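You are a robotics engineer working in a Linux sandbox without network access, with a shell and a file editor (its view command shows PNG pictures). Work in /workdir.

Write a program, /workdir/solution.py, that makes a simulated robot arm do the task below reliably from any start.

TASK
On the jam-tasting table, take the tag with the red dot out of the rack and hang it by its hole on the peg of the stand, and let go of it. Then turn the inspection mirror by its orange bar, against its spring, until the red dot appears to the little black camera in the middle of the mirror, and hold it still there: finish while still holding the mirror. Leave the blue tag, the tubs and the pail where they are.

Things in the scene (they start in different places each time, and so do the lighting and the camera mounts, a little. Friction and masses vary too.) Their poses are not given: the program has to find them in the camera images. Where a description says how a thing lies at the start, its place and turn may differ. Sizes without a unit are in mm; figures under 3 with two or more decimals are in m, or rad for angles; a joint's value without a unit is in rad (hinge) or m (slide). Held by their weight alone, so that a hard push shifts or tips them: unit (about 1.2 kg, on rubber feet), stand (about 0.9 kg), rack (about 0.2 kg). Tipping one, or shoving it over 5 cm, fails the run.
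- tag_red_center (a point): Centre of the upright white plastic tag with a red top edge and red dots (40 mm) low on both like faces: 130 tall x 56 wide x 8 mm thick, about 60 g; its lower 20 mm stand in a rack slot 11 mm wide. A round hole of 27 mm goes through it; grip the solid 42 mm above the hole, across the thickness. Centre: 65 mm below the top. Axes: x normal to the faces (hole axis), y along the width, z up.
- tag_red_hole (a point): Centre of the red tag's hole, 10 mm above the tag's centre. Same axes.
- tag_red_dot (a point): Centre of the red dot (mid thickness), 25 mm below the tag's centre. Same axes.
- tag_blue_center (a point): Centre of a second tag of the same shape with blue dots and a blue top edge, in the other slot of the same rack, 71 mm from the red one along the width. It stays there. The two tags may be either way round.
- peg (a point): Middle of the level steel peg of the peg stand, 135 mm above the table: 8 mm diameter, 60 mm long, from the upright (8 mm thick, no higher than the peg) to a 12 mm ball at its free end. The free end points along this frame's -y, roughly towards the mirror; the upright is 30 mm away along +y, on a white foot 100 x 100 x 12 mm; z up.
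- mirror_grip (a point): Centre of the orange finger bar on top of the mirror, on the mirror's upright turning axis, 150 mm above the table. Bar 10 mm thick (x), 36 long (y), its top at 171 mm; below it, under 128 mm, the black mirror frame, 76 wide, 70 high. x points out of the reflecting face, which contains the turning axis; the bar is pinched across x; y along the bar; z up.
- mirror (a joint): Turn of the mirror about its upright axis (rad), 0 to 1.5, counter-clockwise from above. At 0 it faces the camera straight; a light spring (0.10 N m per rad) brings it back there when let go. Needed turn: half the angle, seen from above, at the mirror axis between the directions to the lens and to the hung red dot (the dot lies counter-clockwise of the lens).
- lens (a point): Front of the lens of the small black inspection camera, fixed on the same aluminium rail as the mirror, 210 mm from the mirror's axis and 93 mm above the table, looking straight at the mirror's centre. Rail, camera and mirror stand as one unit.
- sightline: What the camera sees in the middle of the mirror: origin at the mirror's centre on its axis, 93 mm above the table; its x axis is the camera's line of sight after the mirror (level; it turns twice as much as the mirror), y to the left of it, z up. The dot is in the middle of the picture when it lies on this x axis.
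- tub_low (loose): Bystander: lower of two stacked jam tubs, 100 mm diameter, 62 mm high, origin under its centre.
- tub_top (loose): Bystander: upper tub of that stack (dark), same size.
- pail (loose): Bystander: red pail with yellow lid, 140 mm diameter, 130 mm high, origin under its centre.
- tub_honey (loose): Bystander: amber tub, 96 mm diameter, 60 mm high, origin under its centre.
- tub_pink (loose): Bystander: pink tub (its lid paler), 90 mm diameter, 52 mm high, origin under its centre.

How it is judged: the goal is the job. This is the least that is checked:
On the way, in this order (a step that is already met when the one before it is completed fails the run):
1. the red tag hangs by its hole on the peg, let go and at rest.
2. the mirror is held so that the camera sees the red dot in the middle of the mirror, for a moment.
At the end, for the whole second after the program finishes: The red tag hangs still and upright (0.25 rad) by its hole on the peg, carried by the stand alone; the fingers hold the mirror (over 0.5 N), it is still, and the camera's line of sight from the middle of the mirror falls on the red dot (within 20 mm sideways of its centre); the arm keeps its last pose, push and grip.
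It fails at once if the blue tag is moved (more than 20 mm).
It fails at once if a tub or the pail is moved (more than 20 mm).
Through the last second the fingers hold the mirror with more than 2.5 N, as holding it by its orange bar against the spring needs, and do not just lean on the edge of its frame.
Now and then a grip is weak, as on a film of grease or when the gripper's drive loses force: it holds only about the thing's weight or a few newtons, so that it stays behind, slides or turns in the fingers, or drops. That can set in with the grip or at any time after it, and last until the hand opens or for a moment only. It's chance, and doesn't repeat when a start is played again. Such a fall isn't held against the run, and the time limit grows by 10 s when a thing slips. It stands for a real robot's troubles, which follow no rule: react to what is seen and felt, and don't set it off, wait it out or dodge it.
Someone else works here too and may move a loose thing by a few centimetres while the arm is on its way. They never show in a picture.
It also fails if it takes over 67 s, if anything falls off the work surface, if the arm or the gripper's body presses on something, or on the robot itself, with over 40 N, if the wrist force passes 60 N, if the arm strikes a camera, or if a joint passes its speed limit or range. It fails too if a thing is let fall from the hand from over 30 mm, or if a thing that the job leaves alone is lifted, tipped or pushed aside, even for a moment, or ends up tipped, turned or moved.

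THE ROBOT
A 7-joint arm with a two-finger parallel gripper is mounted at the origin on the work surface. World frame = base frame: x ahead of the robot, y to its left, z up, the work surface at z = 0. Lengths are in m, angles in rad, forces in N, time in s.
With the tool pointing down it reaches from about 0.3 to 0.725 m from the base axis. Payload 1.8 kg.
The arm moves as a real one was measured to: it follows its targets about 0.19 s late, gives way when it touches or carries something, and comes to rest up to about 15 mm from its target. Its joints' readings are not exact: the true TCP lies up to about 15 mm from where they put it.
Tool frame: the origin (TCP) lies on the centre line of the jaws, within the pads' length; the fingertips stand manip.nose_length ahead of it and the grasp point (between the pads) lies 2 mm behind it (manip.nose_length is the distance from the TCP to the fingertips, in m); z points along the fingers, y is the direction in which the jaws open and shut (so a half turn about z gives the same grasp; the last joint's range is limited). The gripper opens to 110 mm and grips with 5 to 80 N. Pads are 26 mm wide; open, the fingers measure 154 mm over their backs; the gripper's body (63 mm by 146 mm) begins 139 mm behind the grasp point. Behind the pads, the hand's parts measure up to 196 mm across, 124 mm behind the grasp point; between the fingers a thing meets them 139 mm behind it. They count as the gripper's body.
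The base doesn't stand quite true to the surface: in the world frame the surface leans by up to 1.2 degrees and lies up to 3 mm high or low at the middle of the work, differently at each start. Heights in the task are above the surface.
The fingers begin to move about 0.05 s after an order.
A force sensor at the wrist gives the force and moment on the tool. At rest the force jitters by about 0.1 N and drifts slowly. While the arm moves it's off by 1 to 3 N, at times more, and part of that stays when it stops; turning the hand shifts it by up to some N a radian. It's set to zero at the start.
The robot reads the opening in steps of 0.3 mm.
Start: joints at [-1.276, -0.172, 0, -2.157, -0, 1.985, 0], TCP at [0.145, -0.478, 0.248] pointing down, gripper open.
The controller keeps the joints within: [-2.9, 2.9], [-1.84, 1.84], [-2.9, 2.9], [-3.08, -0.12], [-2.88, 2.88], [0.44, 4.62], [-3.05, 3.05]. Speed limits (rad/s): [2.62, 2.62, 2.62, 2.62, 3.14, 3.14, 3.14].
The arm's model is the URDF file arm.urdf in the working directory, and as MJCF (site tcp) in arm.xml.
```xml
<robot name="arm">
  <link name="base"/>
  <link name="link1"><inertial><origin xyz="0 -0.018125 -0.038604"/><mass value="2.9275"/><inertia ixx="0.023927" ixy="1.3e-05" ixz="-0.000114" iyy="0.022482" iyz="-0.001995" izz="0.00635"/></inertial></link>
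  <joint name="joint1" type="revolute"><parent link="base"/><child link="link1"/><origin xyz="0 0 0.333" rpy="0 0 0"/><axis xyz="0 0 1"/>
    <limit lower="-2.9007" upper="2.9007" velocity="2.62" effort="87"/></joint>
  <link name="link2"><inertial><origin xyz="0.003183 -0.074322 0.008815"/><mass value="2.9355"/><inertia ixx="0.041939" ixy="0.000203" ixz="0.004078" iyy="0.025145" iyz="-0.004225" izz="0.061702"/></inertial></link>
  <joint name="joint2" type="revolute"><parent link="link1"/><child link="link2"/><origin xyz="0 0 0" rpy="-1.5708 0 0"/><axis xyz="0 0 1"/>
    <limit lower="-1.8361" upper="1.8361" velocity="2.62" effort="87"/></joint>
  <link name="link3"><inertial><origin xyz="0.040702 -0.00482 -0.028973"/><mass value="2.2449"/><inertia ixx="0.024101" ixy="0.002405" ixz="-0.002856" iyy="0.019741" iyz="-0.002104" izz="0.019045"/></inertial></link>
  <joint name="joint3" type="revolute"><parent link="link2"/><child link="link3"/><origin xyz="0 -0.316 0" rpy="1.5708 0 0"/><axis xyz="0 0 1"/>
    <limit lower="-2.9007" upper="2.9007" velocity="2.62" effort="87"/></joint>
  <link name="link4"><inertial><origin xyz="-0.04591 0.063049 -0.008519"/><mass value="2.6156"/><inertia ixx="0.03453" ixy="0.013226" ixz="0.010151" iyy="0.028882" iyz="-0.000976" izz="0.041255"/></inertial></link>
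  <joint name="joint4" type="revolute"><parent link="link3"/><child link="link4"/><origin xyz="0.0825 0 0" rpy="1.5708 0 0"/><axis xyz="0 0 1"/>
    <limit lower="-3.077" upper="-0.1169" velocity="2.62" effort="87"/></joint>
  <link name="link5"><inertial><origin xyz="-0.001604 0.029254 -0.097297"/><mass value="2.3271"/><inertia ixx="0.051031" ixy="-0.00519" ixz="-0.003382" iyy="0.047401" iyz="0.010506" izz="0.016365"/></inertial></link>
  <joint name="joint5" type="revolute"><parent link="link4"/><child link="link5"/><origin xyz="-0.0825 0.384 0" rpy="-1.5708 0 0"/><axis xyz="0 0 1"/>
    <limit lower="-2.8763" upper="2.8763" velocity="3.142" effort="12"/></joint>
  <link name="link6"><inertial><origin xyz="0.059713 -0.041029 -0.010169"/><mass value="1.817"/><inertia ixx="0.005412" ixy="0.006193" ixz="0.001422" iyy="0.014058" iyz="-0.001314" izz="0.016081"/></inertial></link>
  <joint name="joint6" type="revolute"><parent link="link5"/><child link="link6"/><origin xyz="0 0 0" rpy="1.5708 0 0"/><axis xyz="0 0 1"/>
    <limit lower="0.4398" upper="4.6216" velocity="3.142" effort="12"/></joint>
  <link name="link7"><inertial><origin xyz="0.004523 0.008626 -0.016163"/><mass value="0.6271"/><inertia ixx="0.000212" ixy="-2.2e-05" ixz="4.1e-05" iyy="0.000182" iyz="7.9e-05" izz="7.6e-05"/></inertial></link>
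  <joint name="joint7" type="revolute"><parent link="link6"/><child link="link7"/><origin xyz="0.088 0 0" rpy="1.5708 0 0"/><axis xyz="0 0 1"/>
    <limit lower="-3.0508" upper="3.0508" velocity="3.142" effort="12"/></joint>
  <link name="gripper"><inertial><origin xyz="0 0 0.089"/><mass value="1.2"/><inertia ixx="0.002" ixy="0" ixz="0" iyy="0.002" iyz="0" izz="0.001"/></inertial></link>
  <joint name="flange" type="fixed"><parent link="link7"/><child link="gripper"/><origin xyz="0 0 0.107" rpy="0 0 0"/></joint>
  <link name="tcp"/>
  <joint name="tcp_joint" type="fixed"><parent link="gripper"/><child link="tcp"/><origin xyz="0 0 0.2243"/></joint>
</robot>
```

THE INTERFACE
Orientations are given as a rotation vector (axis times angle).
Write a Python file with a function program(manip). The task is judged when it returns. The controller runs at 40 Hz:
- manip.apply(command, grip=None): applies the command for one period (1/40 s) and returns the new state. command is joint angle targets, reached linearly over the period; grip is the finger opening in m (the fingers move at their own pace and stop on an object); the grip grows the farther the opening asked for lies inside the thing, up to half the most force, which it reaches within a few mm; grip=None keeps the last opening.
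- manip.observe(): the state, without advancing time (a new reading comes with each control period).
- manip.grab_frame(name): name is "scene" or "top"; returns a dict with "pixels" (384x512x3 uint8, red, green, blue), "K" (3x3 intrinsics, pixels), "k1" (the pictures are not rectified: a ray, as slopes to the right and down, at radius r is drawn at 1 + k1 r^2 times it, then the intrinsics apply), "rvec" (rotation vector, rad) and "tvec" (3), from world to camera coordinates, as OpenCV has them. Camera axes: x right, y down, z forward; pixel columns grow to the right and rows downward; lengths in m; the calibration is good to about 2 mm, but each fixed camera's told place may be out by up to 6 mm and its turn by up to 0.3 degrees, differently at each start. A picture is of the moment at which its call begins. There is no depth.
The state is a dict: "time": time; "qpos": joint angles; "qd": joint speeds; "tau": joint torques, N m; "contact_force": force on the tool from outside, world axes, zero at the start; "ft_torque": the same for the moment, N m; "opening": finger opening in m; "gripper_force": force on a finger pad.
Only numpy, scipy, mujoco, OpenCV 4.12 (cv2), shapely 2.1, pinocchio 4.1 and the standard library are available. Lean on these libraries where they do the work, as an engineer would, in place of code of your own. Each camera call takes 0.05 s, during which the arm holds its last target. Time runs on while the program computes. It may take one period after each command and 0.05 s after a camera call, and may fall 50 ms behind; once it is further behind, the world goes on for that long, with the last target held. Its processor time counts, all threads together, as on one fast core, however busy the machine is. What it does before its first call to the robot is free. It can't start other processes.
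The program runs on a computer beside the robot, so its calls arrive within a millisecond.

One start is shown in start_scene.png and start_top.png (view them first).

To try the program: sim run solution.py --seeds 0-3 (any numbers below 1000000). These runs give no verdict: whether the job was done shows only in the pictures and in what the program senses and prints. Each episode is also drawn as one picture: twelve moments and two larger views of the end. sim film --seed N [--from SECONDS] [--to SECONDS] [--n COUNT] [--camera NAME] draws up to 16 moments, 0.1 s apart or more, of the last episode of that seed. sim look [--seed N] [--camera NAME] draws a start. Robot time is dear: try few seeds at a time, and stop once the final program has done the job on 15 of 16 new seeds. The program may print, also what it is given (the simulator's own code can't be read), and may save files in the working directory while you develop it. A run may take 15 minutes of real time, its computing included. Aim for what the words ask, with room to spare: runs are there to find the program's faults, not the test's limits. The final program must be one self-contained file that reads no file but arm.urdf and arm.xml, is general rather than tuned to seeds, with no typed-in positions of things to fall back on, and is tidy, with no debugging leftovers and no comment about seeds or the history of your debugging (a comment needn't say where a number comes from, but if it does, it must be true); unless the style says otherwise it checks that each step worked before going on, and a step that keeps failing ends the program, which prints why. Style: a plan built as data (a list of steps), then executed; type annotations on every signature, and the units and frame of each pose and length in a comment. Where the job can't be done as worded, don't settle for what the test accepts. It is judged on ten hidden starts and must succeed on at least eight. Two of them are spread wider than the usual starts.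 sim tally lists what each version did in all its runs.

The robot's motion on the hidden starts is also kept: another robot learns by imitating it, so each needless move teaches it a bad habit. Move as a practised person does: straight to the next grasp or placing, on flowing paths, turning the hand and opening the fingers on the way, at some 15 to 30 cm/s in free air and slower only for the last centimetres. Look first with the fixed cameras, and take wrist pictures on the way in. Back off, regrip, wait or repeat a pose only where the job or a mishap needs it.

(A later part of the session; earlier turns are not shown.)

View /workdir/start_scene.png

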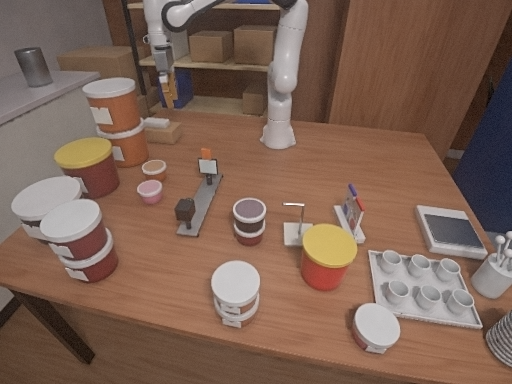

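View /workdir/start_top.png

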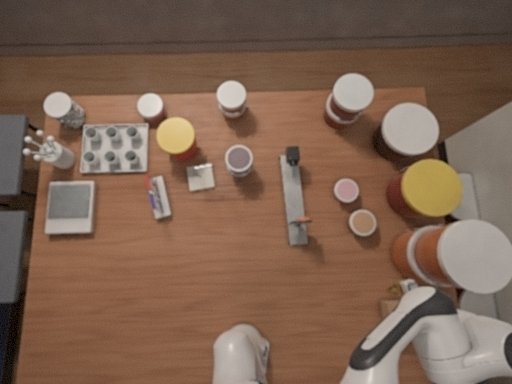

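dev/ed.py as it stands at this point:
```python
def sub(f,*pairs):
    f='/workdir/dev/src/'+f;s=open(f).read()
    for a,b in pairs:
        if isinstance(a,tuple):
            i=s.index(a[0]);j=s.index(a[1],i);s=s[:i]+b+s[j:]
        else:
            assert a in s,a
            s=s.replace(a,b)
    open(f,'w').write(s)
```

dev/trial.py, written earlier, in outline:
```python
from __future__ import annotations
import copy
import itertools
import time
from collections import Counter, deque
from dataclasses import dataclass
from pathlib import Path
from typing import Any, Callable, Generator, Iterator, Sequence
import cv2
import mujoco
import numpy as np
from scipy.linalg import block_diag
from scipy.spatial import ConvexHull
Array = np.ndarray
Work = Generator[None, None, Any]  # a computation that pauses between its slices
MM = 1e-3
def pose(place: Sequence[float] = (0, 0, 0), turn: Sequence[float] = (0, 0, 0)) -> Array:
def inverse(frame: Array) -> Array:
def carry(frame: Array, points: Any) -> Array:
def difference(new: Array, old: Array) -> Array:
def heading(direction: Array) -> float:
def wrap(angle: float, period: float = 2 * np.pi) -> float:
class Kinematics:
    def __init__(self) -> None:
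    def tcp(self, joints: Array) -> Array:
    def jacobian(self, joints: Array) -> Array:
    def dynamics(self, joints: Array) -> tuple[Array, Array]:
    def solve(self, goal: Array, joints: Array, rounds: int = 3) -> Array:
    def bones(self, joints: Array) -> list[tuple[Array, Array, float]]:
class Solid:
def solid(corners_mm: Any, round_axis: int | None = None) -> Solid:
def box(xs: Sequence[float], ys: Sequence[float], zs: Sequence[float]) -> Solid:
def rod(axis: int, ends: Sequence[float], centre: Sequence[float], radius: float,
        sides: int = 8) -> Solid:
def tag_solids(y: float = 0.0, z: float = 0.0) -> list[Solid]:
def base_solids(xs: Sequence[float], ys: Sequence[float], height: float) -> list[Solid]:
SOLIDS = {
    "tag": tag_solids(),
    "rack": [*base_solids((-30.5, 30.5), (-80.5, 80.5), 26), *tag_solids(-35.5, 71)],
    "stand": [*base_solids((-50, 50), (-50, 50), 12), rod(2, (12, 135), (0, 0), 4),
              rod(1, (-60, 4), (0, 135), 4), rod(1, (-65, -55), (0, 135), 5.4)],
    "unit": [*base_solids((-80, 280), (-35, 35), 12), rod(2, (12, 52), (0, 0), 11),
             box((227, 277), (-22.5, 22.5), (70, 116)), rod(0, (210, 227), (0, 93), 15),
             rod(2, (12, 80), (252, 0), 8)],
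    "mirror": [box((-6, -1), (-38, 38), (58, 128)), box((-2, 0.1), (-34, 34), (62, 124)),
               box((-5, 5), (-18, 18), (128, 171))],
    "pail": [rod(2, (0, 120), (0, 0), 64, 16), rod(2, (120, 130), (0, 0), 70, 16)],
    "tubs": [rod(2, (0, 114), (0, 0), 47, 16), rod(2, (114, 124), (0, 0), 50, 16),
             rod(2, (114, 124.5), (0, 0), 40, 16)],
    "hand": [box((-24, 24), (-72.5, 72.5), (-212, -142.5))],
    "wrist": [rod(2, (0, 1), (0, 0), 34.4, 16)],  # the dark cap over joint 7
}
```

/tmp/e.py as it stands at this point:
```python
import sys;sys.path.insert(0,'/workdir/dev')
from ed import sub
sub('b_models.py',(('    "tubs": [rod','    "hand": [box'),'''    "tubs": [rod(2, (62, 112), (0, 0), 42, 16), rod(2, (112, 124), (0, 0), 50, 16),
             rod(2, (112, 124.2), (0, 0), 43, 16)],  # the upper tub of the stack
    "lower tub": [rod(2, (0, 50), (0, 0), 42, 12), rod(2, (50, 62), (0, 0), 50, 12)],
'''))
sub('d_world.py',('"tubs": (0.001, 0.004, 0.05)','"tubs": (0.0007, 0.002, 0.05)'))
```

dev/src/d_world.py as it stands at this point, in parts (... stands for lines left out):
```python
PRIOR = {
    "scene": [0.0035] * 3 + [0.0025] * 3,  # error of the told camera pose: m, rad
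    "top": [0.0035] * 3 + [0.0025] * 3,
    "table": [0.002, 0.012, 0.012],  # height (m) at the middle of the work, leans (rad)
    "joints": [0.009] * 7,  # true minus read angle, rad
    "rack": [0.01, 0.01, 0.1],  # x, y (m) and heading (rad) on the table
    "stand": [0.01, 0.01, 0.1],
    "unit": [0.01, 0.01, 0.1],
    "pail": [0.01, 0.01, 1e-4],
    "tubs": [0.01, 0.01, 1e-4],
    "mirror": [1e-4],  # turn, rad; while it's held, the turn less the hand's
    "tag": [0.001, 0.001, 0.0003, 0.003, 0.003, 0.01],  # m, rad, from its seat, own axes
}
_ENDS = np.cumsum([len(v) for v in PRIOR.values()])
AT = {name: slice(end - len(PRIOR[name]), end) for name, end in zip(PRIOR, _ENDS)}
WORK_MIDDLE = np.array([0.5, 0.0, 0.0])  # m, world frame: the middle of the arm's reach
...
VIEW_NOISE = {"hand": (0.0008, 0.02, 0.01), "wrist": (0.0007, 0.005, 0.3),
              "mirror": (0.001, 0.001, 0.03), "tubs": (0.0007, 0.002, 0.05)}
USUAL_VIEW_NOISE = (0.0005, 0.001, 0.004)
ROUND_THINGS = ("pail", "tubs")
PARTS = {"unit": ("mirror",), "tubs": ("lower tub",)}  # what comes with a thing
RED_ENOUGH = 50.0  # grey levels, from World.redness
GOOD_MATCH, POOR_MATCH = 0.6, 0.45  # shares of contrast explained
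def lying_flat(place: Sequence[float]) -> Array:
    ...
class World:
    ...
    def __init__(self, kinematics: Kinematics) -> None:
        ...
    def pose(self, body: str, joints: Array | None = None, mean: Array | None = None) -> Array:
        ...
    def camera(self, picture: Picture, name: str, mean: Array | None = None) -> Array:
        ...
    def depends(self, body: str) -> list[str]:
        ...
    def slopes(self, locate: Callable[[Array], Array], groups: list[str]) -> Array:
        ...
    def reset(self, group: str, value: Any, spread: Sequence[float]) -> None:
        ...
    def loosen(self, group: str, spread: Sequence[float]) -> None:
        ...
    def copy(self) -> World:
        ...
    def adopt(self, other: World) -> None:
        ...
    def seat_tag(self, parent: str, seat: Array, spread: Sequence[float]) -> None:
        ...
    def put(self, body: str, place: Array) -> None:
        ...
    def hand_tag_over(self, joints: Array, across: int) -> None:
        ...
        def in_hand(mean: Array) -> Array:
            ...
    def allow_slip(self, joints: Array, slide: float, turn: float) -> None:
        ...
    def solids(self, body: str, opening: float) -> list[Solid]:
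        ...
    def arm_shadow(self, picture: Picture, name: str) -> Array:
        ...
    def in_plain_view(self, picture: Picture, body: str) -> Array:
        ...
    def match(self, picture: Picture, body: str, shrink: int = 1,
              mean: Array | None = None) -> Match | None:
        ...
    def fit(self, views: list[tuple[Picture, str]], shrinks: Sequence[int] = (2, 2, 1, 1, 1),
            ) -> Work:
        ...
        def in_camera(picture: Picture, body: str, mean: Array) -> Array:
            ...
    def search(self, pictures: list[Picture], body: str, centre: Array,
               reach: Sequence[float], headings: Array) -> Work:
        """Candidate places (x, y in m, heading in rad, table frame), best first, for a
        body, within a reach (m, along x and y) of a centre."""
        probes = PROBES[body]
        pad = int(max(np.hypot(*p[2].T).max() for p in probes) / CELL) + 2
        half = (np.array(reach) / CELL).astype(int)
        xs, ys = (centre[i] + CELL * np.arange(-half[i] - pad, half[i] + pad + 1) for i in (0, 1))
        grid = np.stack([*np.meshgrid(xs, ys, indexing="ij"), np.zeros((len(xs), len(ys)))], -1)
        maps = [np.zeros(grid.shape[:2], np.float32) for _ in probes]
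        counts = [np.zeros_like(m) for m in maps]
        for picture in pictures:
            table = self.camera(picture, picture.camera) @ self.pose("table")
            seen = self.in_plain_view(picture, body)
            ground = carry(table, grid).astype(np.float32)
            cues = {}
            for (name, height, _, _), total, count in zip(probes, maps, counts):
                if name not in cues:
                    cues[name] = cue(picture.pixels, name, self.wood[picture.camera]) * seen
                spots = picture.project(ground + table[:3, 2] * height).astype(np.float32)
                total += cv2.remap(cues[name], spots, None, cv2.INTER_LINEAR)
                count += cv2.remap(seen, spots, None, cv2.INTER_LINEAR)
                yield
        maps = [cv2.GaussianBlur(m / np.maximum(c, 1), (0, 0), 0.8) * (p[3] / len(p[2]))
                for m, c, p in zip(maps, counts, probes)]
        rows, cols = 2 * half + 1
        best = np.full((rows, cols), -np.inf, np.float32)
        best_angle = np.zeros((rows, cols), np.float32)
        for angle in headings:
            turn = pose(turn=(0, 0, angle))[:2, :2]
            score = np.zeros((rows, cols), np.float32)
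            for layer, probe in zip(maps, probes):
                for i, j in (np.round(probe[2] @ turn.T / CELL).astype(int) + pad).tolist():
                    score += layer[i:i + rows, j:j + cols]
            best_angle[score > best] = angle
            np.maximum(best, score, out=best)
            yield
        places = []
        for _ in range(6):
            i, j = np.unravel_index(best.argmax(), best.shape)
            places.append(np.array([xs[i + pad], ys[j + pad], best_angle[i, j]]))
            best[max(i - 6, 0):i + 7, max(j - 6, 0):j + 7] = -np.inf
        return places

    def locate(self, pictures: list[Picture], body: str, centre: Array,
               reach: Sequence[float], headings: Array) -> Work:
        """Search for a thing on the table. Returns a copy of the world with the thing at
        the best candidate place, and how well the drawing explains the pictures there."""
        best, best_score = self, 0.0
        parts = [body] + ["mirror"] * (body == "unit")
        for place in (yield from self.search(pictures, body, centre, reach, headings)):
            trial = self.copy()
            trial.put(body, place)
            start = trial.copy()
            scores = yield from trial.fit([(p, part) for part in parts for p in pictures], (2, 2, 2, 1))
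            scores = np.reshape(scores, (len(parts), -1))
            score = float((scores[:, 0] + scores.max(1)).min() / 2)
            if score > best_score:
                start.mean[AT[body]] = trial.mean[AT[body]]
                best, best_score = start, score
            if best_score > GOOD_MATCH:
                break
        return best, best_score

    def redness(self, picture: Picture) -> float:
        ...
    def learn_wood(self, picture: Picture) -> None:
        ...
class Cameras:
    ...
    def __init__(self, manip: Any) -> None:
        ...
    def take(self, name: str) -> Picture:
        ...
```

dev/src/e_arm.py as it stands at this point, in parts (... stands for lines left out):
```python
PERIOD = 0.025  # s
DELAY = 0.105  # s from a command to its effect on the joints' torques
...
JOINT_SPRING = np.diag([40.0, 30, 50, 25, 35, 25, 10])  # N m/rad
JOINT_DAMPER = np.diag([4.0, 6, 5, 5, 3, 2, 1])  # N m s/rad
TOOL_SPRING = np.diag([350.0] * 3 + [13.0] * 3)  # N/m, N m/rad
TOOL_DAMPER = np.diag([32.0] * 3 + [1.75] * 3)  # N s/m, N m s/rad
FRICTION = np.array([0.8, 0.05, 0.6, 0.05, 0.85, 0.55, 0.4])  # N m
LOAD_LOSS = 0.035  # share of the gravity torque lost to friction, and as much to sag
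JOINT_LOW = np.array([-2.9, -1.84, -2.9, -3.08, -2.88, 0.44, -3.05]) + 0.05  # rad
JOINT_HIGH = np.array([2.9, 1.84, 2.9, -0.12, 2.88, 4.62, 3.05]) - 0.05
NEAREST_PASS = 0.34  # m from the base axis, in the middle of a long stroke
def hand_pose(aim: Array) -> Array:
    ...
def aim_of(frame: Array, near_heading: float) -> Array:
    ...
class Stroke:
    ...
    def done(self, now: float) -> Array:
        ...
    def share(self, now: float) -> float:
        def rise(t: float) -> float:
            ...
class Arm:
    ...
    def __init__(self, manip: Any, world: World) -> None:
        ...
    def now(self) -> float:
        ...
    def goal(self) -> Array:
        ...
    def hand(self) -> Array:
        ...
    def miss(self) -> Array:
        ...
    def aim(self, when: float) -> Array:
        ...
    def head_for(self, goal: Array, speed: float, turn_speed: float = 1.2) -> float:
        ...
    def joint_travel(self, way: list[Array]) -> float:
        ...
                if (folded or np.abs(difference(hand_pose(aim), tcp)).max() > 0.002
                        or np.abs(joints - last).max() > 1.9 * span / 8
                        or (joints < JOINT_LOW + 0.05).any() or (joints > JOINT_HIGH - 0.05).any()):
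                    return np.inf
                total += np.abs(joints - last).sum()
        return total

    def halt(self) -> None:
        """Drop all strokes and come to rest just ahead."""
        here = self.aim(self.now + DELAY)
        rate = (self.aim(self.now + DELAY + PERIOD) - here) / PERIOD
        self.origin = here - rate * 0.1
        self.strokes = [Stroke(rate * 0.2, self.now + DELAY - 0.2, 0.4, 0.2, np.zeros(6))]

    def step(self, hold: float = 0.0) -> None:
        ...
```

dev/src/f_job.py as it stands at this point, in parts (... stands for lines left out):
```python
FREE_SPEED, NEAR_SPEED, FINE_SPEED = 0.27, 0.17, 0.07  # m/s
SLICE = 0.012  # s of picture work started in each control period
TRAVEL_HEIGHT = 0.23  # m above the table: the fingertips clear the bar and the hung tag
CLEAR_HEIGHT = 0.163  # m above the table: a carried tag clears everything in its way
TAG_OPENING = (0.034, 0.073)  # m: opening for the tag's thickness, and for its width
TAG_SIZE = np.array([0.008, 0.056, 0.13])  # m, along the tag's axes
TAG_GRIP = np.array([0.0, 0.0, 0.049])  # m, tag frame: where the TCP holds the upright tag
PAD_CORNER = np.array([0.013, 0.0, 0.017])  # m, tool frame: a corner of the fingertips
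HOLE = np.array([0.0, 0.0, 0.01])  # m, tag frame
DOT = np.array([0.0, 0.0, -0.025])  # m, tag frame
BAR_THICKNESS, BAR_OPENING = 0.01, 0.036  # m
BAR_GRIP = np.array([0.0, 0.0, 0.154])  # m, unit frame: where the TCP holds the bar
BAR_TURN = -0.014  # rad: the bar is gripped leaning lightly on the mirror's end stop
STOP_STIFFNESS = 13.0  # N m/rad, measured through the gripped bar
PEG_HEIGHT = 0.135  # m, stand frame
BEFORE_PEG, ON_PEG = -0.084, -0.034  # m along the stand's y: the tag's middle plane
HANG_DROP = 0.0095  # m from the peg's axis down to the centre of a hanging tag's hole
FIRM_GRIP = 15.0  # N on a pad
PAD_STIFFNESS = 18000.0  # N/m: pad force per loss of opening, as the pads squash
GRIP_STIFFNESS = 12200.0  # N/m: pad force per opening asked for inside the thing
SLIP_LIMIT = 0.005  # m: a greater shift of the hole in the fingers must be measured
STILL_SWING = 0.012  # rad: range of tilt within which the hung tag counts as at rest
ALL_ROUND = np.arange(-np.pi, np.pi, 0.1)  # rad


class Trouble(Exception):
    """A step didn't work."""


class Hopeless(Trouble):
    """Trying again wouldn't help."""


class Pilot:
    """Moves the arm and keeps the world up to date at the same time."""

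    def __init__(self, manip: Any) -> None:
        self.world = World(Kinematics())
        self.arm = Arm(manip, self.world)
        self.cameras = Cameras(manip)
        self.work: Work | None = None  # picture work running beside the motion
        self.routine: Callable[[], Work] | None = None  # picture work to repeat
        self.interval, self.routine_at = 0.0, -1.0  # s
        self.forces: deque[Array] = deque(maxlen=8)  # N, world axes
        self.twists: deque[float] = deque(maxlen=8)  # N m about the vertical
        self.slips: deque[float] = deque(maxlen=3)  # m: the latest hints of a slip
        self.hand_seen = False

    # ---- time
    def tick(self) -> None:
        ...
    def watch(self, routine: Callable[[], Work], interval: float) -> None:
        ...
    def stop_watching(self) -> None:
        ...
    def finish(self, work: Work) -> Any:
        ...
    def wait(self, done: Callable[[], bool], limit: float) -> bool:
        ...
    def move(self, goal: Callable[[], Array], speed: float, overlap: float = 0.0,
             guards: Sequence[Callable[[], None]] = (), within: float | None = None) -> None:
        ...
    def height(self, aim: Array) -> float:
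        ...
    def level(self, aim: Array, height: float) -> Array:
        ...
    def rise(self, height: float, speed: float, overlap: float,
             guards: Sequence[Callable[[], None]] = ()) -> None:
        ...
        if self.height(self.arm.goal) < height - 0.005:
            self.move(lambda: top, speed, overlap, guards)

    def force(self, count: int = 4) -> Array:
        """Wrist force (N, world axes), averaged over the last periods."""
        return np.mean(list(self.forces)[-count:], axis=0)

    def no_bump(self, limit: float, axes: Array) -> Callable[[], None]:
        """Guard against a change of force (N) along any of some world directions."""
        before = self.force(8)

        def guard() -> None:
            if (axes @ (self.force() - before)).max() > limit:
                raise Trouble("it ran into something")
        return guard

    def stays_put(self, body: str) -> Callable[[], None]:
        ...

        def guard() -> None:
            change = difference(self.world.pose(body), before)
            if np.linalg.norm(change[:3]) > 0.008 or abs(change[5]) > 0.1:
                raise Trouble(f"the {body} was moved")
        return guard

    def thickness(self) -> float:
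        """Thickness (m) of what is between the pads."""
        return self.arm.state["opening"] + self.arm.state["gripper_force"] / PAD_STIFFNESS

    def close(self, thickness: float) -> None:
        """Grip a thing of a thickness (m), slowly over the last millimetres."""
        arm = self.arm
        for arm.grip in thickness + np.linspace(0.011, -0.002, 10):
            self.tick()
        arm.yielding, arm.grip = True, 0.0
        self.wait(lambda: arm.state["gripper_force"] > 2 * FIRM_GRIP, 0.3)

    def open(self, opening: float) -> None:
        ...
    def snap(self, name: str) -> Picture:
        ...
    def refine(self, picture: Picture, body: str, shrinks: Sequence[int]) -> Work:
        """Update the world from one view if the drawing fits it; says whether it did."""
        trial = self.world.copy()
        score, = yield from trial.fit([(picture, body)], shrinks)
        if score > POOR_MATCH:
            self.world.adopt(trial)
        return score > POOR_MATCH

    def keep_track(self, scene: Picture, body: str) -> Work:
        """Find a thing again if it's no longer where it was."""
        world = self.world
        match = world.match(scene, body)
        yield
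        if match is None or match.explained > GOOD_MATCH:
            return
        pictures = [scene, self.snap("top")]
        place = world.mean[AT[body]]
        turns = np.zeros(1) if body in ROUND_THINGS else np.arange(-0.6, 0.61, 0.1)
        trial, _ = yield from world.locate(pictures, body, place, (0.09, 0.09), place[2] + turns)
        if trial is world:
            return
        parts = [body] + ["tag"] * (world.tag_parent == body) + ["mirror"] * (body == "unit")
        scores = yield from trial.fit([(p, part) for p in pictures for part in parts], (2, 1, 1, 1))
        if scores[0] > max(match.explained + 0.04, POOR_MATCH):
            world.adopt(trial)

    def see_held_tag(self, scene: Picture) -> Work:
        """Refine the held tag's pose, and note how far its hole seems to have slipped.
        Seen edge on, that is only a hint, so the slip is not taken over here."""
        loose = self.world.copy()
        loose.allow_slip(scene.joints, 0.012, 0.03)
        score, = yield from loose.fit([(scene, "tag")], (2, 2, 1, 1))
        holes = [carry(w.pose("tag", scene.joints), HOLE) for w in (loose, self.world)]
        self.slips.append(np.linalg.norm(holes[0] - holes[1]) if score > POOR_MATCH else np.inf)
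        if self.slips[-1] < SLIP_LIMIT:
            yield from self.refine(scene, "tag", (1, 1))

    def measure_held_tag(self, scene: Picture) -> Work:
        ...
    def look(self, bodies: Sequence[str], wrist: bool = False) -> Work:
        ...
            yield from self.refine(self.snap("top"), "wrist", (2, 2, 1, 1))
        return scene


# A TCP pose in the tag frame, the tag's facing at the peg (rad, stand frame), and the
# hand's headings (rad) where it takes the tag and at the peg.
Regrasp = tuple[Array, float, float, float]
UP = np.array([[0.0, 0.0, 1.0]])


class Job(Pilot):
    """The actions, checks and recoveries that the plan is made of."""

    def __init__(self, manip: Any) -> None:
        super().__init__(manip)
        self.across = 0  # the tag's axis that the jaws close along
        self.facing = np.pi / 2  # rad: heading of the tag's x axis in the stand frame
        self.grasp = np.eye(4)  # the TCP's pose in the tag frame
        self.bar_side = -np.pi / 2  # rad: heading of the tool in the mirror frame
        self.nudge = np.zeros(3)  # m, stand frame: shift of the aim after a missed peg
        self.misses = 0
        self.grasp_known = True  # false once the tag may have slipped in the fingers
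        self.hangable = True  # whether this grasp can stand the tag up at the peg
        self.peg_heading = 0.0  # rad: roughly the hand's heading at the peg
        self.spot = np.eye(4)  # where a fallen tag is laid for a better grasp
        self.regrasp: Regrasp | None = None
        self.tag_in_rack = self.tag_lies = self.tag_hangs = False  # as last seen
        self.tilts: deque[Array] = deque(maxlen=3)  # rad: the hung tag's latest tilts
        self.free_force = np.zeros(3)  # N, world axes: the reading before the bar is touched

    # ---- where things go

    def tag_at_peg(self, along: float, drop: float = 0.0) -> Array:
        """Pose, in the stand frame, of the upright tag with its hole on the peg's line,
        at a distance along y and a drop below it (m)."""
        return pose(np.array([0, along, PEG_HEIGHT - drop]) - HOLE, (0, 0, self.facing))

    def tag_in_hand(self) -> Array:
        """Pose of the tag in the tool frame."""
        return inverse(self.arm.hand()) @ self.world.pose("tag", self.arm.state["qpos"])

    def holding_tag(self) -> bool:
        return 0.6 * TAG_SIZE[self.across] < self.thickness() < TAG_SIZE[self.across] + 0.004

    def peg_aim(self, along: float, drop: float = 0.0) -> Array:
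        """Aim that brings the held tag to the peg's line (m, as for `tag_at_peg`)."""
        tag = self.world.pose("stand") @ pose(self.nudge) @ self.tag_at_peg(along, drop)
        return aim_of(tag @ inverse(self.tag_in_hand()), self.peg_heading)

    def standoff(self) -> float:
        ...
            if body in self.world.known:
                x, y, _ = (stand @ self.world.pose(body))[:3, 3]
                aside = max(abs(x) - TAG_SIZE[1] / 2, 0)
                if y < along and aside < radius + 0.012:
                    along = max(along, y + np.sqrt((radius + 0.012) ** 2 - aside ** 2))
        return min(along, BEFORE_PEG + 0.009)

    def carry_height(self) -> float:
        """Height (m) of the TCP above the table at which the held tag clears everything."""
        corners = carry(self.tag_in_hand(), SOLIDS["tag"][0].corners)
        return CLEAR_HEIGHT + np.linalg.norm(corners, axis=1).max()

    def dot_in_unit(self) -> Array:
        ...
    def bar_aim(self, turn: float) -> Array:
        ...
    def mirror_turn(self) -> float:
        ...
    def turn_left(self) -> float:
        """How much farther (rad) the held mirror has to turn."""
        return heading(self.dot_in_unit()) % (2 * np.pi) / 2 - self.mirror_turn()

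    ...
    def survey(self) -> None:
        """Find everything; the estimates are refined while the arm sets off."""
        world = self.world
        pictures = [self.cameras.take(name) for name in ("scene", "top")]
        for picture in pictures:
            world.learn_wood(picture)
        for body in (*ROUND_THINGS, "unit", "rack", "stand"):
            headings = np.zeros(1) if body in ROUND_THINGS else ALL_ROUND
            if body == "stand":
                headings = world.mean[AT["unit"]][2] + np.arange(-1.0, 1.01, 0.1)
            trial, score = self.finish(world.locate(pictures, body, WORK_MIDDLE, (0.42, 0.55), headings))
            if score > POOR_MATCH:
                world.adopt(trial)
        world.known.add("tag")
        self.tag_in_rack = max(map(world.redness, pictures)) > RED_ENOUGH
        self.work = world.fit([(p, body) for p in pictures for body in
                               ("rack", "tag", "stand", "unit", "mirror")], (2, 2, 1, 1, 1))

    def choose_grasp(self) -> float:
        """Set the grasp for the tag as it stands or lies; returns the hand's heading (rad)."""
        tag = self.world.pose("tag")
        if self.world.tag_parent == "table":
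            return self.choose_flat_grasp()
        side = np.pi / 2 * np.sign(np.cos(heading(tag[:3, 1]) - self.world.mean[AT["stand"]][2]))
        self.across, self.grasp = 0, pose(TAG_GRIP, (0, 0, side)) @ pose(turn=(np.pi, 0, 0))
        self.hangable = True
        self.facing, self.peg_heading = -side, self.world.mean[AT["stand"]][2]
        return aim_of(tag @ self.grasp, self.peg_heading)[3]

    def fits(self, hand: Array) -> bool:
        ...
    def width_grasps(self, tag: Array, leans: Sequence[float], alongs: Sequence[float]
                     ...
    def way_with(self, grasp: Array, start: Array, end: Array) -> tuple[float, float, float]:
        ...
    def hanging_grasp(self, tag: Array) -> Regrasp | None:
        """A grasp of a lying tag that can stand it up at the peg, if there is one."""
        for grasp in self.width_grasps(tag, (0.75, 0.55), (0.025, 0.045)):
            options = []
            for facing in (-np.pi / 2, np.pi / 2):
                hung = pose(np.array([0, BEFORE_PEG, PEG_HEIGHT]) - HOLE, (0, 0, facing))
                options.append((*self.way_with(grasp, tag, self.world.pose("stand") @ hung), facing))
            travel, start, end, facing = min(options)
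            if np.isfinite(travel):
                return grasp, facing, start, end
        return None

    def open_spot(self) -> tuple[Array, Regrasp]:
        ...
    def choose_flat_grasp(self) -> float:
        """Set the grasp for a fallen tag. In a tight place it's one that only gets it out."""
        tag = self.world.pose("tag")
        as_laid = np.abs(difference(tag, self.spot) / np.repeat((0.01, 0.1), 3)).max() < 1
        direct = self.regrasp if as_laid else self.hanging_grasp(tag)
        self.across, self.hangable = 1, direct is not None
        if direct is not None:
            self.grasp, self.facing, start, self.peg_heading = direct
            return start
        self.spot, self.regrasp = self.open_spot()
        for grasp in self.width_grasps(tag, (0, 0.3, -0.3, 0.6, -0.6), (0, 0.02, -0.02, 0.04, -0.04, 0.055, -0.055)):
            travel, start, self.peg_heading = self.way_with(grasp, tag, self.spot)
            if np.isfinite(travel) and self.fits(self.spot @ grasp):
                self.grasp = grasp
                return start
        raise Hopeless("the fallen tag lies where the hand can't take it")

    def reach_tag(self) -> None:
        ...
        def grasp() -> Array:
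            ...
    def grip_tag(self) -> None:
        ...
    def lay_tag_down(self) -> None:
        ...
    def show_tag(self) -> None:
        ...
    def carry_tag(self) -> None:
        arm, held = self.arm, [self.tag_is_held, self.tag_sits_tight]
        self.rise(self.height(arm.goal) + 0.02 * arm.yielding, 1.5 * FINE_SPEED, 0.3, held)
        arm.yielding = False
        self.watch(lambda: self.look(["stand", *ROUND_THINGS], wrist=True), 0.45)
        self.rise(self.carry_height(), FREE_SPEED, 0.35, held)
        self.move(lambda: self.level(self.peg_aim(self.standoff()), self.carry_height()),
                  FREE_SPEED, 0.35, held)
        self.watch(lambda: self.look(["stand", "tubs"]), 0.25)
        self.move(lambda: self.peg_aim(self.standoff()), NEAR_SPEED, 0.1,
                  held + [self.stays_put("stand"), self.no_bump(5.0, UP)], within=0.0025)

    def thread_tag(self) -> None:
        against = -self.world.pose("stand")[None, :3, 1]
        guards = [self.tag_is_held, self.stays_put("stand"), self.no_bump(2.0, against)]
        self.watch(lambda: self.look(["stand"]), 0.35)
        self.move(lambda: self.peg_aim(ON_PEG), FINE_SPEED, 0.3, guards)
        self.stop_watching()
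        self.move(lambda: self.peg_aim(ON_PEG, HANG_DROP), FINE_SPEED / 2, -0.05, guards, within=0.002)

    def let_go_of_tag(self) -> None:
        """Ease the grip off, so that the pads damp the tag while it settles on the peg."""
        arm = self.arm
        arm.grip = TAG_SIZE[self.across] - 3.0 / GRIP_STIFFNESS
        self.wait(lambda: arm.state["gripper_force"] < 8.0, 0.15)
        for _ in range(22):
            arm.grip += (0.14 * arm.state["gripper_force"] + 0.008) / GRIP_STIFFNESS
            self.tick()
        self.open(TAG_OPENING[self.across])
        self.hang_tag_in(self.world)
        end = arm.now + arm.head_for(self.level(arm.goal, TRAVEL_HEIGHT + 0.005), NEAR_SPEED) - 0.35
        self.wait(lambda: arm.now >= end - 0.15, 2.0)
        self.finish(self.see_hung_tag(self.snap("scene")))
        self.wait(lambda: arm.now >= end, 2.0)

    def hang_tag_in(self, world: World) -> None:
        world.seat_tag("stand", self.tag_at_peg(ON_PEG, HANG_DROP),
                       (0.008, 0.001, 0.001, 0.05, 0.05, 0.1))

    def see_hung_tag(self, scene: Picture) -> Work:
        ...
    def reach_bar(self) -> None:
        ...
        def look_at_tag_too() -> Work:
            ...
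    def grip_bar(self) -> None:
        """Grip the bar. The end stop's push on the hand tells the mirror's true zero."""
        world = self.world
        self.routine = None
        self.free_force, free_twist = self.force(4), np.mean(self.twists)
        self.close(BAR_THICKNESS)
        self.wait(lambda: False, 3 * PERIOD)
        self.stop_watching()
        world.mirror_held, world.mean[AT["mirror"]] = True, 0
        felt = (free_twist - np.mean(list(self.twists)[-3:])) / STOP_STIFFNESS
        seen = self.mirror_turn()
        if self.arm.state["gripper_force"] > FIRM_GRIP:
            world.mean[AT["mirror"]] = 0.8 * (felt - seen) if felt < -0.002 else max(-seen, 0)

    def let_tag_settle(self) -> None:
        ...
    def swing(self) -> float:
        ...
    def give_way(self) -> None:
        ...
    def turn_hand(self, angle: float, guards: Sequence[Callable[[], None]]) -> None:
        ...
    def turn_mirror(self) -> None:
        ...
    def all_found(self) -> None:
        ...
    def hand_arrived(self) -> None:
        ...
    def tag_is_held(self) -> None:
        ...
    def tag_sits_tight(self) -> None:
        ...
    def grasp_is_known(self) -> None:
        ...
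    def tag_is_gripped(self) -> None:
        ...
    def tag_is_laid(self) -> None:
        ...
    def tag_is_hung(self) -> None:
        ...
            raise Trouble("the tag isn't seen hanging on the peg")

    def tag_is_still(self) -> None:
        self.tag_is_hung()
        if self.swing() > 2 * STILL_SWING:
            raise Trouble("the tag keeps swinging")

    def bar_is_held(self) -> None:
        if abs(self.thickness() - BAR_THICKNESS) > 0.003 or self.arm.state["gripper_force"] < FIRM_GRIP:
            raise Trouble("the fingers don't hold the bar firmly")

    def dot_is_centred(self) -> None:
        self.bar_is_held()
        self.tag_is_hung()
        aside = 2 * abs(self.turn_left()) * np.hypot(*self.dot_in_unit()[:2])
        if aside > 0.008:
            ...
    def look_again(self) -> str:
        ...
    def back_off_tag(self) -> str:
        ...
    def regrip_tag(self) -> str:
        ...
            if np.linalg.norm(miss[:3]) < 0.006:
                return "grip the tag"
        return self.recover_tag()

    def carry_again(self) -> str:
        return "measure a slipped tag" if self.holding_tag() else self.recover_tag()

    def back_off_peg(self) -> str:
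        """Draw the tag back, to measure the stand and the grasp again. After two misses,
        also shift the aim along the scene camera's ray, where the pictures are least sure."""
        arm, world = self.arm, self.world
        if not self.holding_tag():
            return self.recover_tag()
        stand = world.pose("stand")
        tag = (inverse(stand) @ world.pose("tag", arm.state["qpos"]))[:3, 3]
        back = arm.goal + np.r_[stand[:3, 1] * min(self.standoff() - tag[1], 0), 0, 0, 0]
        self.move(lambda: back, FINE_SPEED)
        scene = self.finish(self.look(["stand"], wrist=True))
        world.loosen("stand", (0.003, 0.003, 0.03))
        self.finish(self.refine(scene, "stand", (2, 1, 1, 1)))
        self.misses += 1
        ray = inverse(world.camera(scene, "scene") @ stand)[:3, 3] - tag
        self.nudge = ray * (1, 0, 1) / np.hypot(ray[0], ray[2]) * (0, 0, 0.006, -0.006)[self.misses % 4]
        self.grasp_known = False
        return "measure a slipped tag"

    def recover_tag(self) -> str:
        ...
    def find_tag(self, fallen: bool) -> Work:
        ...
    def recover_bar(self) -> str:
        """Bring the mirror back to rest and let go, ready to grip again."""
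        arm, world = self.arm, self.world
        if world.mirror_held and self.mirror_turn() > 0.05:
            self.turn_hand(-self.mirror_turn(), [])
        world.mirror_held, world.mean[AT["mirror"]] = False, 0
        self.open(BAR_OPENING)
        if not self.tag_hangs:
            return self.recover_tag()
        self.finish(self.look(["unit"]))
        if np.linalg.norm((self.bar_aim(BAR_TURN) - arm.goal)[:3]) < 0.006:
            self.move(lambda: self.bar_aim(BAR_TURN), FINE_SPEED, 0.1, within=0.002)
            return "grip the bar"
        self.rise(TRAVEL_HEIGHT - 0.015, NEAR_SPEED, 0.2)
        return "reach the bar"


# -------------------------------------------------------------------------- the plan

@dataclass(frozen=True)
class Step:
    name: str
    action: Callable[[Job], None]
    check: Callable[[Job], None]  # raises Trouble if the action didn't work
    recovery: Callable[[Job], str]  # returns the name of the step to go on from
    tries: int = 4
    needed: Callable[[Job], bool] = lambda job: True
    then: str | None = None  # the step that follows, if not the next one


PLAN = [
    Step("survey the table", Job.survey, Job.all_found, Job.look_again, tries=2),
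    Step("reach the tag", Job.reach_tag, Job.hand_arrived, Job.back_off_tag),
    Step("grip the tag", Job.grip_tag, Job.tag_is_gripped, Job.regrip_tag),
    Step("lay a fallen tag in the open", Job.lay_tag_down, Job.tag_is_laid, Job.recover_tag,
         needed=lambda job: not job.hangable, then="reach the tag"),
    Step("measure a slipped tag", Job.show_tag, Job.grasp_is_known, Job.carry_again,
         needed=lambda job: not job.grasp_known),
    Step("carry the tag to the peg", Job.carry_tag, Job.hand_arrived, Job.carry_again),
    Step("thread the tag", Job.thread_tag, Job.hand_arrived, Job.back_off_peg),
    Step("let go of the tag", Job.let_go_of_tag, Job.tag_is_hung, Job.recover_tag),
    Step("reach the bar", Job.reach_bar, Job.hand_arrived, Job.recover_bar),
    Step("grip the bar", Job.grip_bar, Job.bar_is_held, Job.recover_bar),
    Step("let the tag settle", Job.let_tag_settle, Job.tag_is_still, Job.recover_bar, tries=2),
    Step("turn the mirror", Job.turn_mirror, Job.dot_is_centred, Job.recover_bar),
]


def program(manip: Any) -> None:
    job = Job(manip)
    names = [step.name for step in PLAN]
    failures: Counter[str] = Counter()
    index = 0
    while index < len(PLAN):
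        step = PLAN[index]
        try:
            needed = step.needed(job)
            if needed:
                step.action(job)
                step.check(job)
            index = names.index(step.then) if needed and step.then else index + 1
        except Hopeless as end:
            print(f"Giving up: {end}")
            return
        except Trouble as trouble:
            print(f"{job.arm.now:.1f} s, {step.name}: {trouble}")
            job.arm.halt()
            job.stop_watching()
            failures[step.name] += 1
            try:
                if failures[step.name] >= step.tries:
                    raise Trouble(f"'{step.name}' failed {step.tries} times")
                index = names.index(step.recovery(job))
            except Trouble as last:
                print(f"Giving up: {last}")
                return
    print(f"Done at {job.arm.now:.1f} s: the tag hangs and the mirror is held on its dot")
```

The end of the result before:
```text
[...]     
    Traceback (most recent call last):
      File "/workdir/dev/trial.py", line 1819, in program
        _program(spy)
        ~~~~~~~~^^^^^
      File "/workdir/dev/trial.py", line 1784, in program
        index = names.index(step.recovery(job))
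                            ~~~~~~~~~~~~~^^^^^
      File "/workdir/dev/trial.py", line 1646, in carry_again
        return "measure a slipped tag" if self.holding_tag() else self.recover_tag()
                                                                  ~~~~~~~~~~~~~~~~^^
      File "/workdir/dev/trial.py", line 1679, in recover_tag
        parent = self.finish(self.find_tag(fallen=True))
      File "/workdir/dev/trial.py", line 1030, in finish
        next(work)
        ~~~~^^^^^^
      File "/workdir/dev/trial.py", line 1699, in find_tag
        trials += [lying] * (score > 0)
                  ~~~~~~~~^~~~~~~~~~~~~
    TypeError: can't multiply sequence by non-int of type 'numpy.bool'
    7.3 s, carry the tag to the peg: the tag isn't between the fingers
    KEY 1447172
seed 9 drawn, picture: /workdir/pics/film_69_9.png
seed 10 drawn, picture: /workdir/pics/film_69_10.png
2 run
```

```bash
cd /workdir/dev; cat > /tmp/e.py <<'E'
import sys;sys.path.insert(0,'/workdir/dev')
from ed import sub
sub('d_world.py',
('''               reach: Sequence[float], headings: Array) -> Work:
        """Search for a thing on the table. Returns a copy of the world with the thing at
        the best candidate place, and how well the drawing explains the pictures there."""''',
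'''               reach: Sequence[float], headings: Array, count: int = 6) -> Work:
        """Search for a thing on the table. Returns a copy of the world with the thing at
        the best of a few candidate places, and how well the drawing explains the pictures."""'''),
('''        for place in (yield from self.search(pictures, body, centre, reach, headings)):''',
'''        for place in (yield from self.search(pictures, body, centre, reach, headings))[:count]:'''))
sub('e_arm.py',
(('    def halt(self)','    def step('),'''    def halt(self, recoil: bool) -> None:
        """Drop all strokes and come to rest just ahead, or else back where the hand is now."""
        here = self.aim(self.now + DELAY)
        if recoil:
            self.origin, self.strokes = aim_of(self.hand(), here[3]), []
            return
        rate = (self.aim(self.now + DELAY + PERIOD) - here) / PERIOD
        self.origin = here - rate * 0.1
        self.strokes = [Stroke(rate * 0.2, self.now + DELAY - 0.2, 0.4, 0.2, np.zeros(6))]

'''))
sub('f_job.py',
('''BEFORE_PEG, ON_PEG = -0.084, -0.034  # m along the stand's y: the tag's middle plane
''','''BALL, BALL_RADIUS = np.array([0.0, -0.06, PEG_HEIGHT]), 0.006  # m, stand frame
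ON_PEG = -0.034  # m along the stand's y: where the tag is hung
ENTRY_GAP = 0.014  # m between the ball and the tag as it comes down, if there is room
AMPLE_ROOM = 0.024  # m between the ball and a rim: enough for the tag to pass briskly
# Ways to hold the tag as it comes down before the ball, as turns about the ball in the
# stand frame: slewed about z and with its top leaning away from the stand. Upright first.
ENTRIES = np.array([pose(BALL, (0, 0, slew)) @ pose(turn=(lean, 0, 0)) for slew, lean in sorted(
    itertools.product(np.arange(-5, 6) * 0.1, np.arange(7) * 0.1), key=lambda t: np.hypot(*t))])
RIMS = {body: np.c_[circle(radius, 48), np.full(48, height * MM)] for body, radius, height in
        (("tubs", 50, 124), ("lower tub", 55, 62), ("pail", 70, 130))}  # m, own frames
'''),
('FIRM_GRIP = 15.0  # N on a pad\n','FIRM_GRIP, LEAST_GRIP = 30.0, 8.0  # N on a pad: of a sound grip, and to go on turning with\n'),
('SLIP_LIMIT = 0.005','SLIP_LIMIT = 0.007'),
('STOP_STIFFNESS = 13.0  # N m/rad, measured through the gripped bar\n','''BAR_STIFFNESS = 13.0  # N m/rad, of the bar's turn between the pads
MIRROR_SPRING = 0.1  # N m/rad
'''),
('/ STOP_STIFFNESS','/ BAR_STIFFNESS'),
('''class Hopeless(Trouble):''','''class Bump(Trouble):
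    """The hand or the tag ran into something."""


class Hopeless(Trouble):'''),
('''        self.hand_seen = False

''','''        self.scores: dict[str, float] = {}  # how well each thing's drawing last matched
        self.lost: set[str] = set()  # things that are plainly no longer where they were
        self.hand_seen = False

'''),
(('    def no_bump(','    def thickness('),'''    def no_bump(self, limit: float, way: Array, count: int = 2) -> Callable[[], None]:
        """Guard against a rise of force (N) along a world direction, over some periods."""
        before = self.force(8)

        def guard() -> None:
            if way @ (self.force(count) - before) > limit:
                raise Bump("it ran into something")
        return guard

    def stays_put(self, body: str) -> Callable[[], None]:
        """Guard against a thing being moved while the hand closes in on it."""
        before = self.world.pose(body)

        def guard() -> None:
            change = difference(self.world.pose(body), before)
            if body in self.lost or np.linalg.norm(change[:3]) > 0.008 or abs(change[5]) > 0.1:
                raise Trouble(f"the {body} was moved")
        return guard

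'''),
('> 2 * FIRM_GRIP, 0.3)','> FIRM_GRIP, 0.3)'),
(('    def keep_track(','    def see_held_tag('),'''    def keep_track(self, scene: Picture, body: str) -> Work:
        """Find a thing again if its drawing matches worse than it did."""
        world = self.world
        match = world.match(scene, body)
        yield
        if match is None:
            return
        score, before = match.explained, self.scores.get(body, GOOD_MATCH)
        if score < max(before - 0.08, POOR_MATCH):
            if score < before - 0.18:
                self.lost.add(body)
            pictures = [scene, self.snap("top")]
            place = world.mean[AT[body]]
            turns = np.zeros(1) if body in ROUND_THINGS else np.arange(-0.6, 0.61, 0.1)
            trial, _ = yield from world.locate(pictures, body, place, (0.09, 0.09), place[2] + turns, 3)
            if trial is not world:
                parts = [body] + ["tag"] * (world.tag_parent == body) + ["mirror"] * (body == "unit")
                found = yield from trial.fit([(p, part) for p in pictures for part in parts], (2, 1, 1, 1))
                if found[0] > max(score + 0.04, POOR_MATCH):
                    world.adopt(trial)
                    score = found[0]
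        self.scores[body] = score
        self.lost.discard(body)

'''),
('UP = np.array([[0.0, 0.0, 1.0]])','UP = np.array([0.0, 0.0, 1.0])'),
('''        self.misses = 0
''','''        self.entry, self.room = 0, np.inf  # which of ENTRIES is used, and its room (m)
        self.misses = 0
'''),
(('    def tag_at_peg(','    def tag_in_hand('),'''    def tag_at(self, hole: Array) -> Array:
        """Pose of the tag for a pose of its hole, whose axes are like the stand's."""
        return hole @ pose(-HOLE, (0, 0, self.facing))

'''),
(('    def peg_aim(','    def carry_height('),'''    def peg_aim(self, hole: Array) -> Array:
        """Aim that brings the held tag's hole to a pose in the stand frame."""
        tag = self.world.pose("stand") @ pose(self.nudge) @ self.tag_at(hole)
        return aim_of(tag @ inverse(self.tag_in_hand()), self.peg_heading)

    def choose_entry(self) -> None:
        """Take the most upright entry that leaves room between the ball and any rim."""
        world = self.world
        stand, rooms = inverse(world.pose("stand")), np.full(len(ENTRIES), 1.0)
        for body in world.known.intersection(RIMS):
            rim = (carry(stand @ world.pose(body), RIMS[body]) - BALL) @ ENTRIES[:, :3, :3]
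            x, y, z = np.moveaxis(rim, -1, 0)
            in_way = (np.abs(x) < TAG_SIZE[1] / 2 + 0.008) & (y < 0) & (z > -0.08)
            rooms = np.minimum(rooms, np.where(in_way, -y - BALL_RADIUS, 1.0).min(1))
        wanted = min(AMPLE_ROOM, rooms.max() - 0.0003)
        if rooms[0] > AMPLE_ROOM + 0.002 or rooms[self.entry] < 0.95 * wanted:
            self.entry = int(np.argmax(rooms >= wanted))
        self.room = rooms[self.entry]

    def before_ball(self, lift: float = 0.0) -> Array:
        """Pose of the hole (stand frame) just before the ball, or slid up from there (m)."""
        gap = np.clip((self.room - TAG_SIZE[0]) * 0.45, 0, ENTRY_GAP)
        return ENTRIES[self.entry] @ pose((0, -BALL_RADIUS - gap - TAG_SIZE[0] / 2, lift))

    def above_entry(self) -> Array:
        """Aim at carrying height from which the tag slides down to before the ball."""
        self.choose_entry()
        rise = self.carry_height() - self.height(self.peg_aim(self.before_ball()))
        return self.peg_aim(self.before_ball(rise / ENTRIES[self.entry][2, 2]))

'''),
('''HANG_DROP = 0.0095  # m from the peg's axis down to the centre of a hanging tag's hole
''','''THREADED = pose((0, ON_PEG, PEG_HEIGHT))  # stand frame: the hole centred on the peg
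HANGING = pose((0, ON_PEG, PEG_HEIGHT - 0.0095))  # stand frame: the hole resting on it
'''),
('''        return heading(self.dot_in_unit()) % (2 * np.pi) / 2 - self.mirror_turn()''',
'''        needed = heading(self.dot_in_unit()) % (2 * np.pi) / 2
        return needed * (1 + MIRROR_SPRING / BAR_STIFFNESS) - self.mirror_turn()'''),
('"""How much farther (rad) the held mirror has to turn."""','"""How much farther (rad) the hand has to turn, allowing for the give of the pads."""'),
(('        self.work = world.fit([(p, body)','    def choose_grasp('),'''        self.work = self.refine_all(pictures)

    def refine_all(self, pictures: list[Picture]) -> Work:
        bodies = sorted(self.world.known.intersection(("rack", "tag", "stand", "unit", "mirror", "tubs")))
        scores = yield from self.world.fit([(p, body) for p in pictures for body in bodies], (2, 2, 1, 1, 1))
        self.scores = dict(zip(bodies, scores))

'''),
('''                hung = pose(np.array([0, BEFORE_PEG, PEG_HEIGHT]) - HOLE, (0, 0, facing))
''','''                hung = self.before_ball() @ pose(-HOLE, (0, 0, facing))
'''),
('''        tag = self.world.pose("tag")
        as_laid''','''        tag = self.world.pose("tag")
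        self.choose_entry()
        as_laid'''),
(('        self.watch(lambda: self.look(["stand", *ROUND','    def let_go_of_tag('),'''        self.watch(lambda: self.look(["stand", *ROUND_THINGS], wrist=True), 0.45)
        self.rise(self.carry_height(), FREE_SPEED, 0.35, held)
        self.move(self.above_entry, FREE_SPEED, 0.35, held)
        self.wait(lambda: not self.lost, 1.5)
        if np.linalg.norm((self.above_entry() - arm.goal)[:3]) > 0.003:
            self.move(self.above_entry, NEAR_SPEED, 0.2, held)

    def lower_tag(self) -> None:
        """Slide the tag down before the ball; through a narrow gap, slowly and by feel."""
        guards = [self.tag_is_held, self.tag_sits_tight, self.stays_put("stand"),
                  *map(self.stays_put, self.world.known.intersection(ROUND_THINGS))]
        self.watch(lambda: self.look(["stand", "tubs"]), 0.25)
        if self.room < TAG_SIZE[0] + 0.002:
            raise Hopeless("a tub or the pail leaves no room to bring the tag to the peg")
        if self.room > 0.85 * AMPLE_ROOM:
            speed, limit = NEAR_SPEED, 5.0
        else:
            speed, limit = 0.6 * FINE_SPEED, 2.5
            self.move(lambda: self.peg_aim(self.before_ball(0.088)), NEAR_SPEED, -0.2, guards, within=0.001)
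        self.move(lambda: self.peg_aim(self.before_ball()), speed, 0.1,
                  guards + [self.no_bump(limit, UP)], within=0.0025)

    def thread_tag(self) -> None:
        against = -self.world.pose("stand")[:3, 1]
        guards = [self.tag_is_held, self.stays_put("stand"), self.no_bump(2.0, against, 4)]
        self.watch(lambda: self.look(["stand"]), 0.25)
        if self.entry:
            self.move(lambda: self.peg_aim(ENTRIES[self.entry]), FINE_SPEED, 0.15, guards)
        self.move(lambda: self.peg_aim(THREADED), FINE_SPEED, 0.3, guards)
        self.stop_watching()
        self.move(lambda: self.peg_aim(HANGING), FINE_SPEED / 2, -0.05, guards, within=0.002)

'''),
('self.tag_at_peg(ON_PEG, HANG_DROP),\n                       (0.008','self.tag_at(HANGING), (0.008'),
('''        if self.arm.state["gripper_force"] > FIRM_GRIP:
            world.mean''','''        if self.arm.state["gripper_force"] > FIRM_GRIP:
            world.mean'''),
('''    def bar_is_held(self) -> None:
        if abs(self.thickness() - BAR_THICKNESS) > 0.003 or self.arm.state["gripper_force"] < FIRM_GRIP:
            raise Trouble("the fingers don't hold the bar firmly")
''','''    def bar_is_held(self, least: float = LEAST_GRIP) -> None:
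        if abs(self.thickness() - BAR_THICKNESS) > 0.003 or self.arm.state["gripper_force"] < least:
            raise Trouble("the fingers don't hold the bar firmly")

    def bar_is_gripped(self) -> None:
        self.bar_is_held(FIRM_GRIP)
'''),
('Job.grip_bar, Job.bar_is_held','Job.grip_bar, Job.bar_is_gripped'),
('''    Step("carry the tag to the peg", Job.carry_tag, Job.hand_arrived, Job.carry_again),
''','''    Step("carry the tag to the peg", Job.carry_tag, Job.tag_is_held, Job.carry_again),
    Step("lower the tag", Job.lower_tag, Job.hand_arrived, Job.back_off_peg),
'''),
('job.arm.halt()','job.arm.halt(recoil=isinstance(trouble, Bump))\n            job.bumped = isinstance(trouble, Bump)'),
)
E
python /tmp/e.py; grep -n "back_off_peg" -A22 src/f_job.py | head -30
```

```text
758:    def back_off_peg(self) -> str:
759-        """Draw the tag back, to measure the stand and the grasp again. After two misses,
760-        also shift the aim along the scene camera's ray, where the pictures are least sure."""
761-        arm, world = self.arm, self.world
762-        if not self.holding_tag():
763-            return self.recover_tag()
764-        stand = world.pose("stand")
765-        tag = (inverse(stand) @ world.pose("tag", arm.state["qpos"]))[:3, 3]
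766-        back = arm.goal + np.r_[stand[:3, 1] * min(self.standoff() - tag[1], 0), 0, 0, 0]
767-        self.move(lambda: back, FINE_SPEED)
768-        scene = self.finish(self.look(["stand"], wrist=True))
769-        world.loosen("stand", (0.003, 0.003, 0.03))
770-        self.finish(self.refine(scene, "stand", (2, 1, 1, 1)))
771-        self.misses += 1
772-        ray = inverse(world.camera(scene, "scene") @ stand)[:3, 3] - tag
773-        self.nudge = ray * (1, 0, 1) / np.hypot(ray[0], ray[2]) * (0, 0, 0.006, -0.006)[self.misses % 4]
774-        self.grasp_known = False
775-        return "measure a slipped tag"
776-
777-    def recover_tag(self) -> str:
778-        """Lift the empty hand clear and look for the tag; if it has fallen, from both
779-        cameras, with the arm out of their way."""
780-        arm = self.arm
--
862:    Step("lower the tag", Job.lower_tag, Job.hand_arrived, Job.back_off_peg),
863:    Step("thread the tag", Job.thread_tag, Job.hand_arrived, Job.back_off_peg),
864-    Step("let go of the tag", Job.let_go_of_tag, Job.tag_is_hung, Job.recover_tag),
865-    Step("reach the bar", Job.reach_bar, Job.hand_arrived, Job.recover_bar),
866-    Step("grip the bar", Job.grip_bar, Job.bar_is_gripped, Job.recover_bar),
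867-    Step("let the tag settle", Job.let_tag_settle, Job.tag_is_still, Job.recover_bar, tries=2),
```

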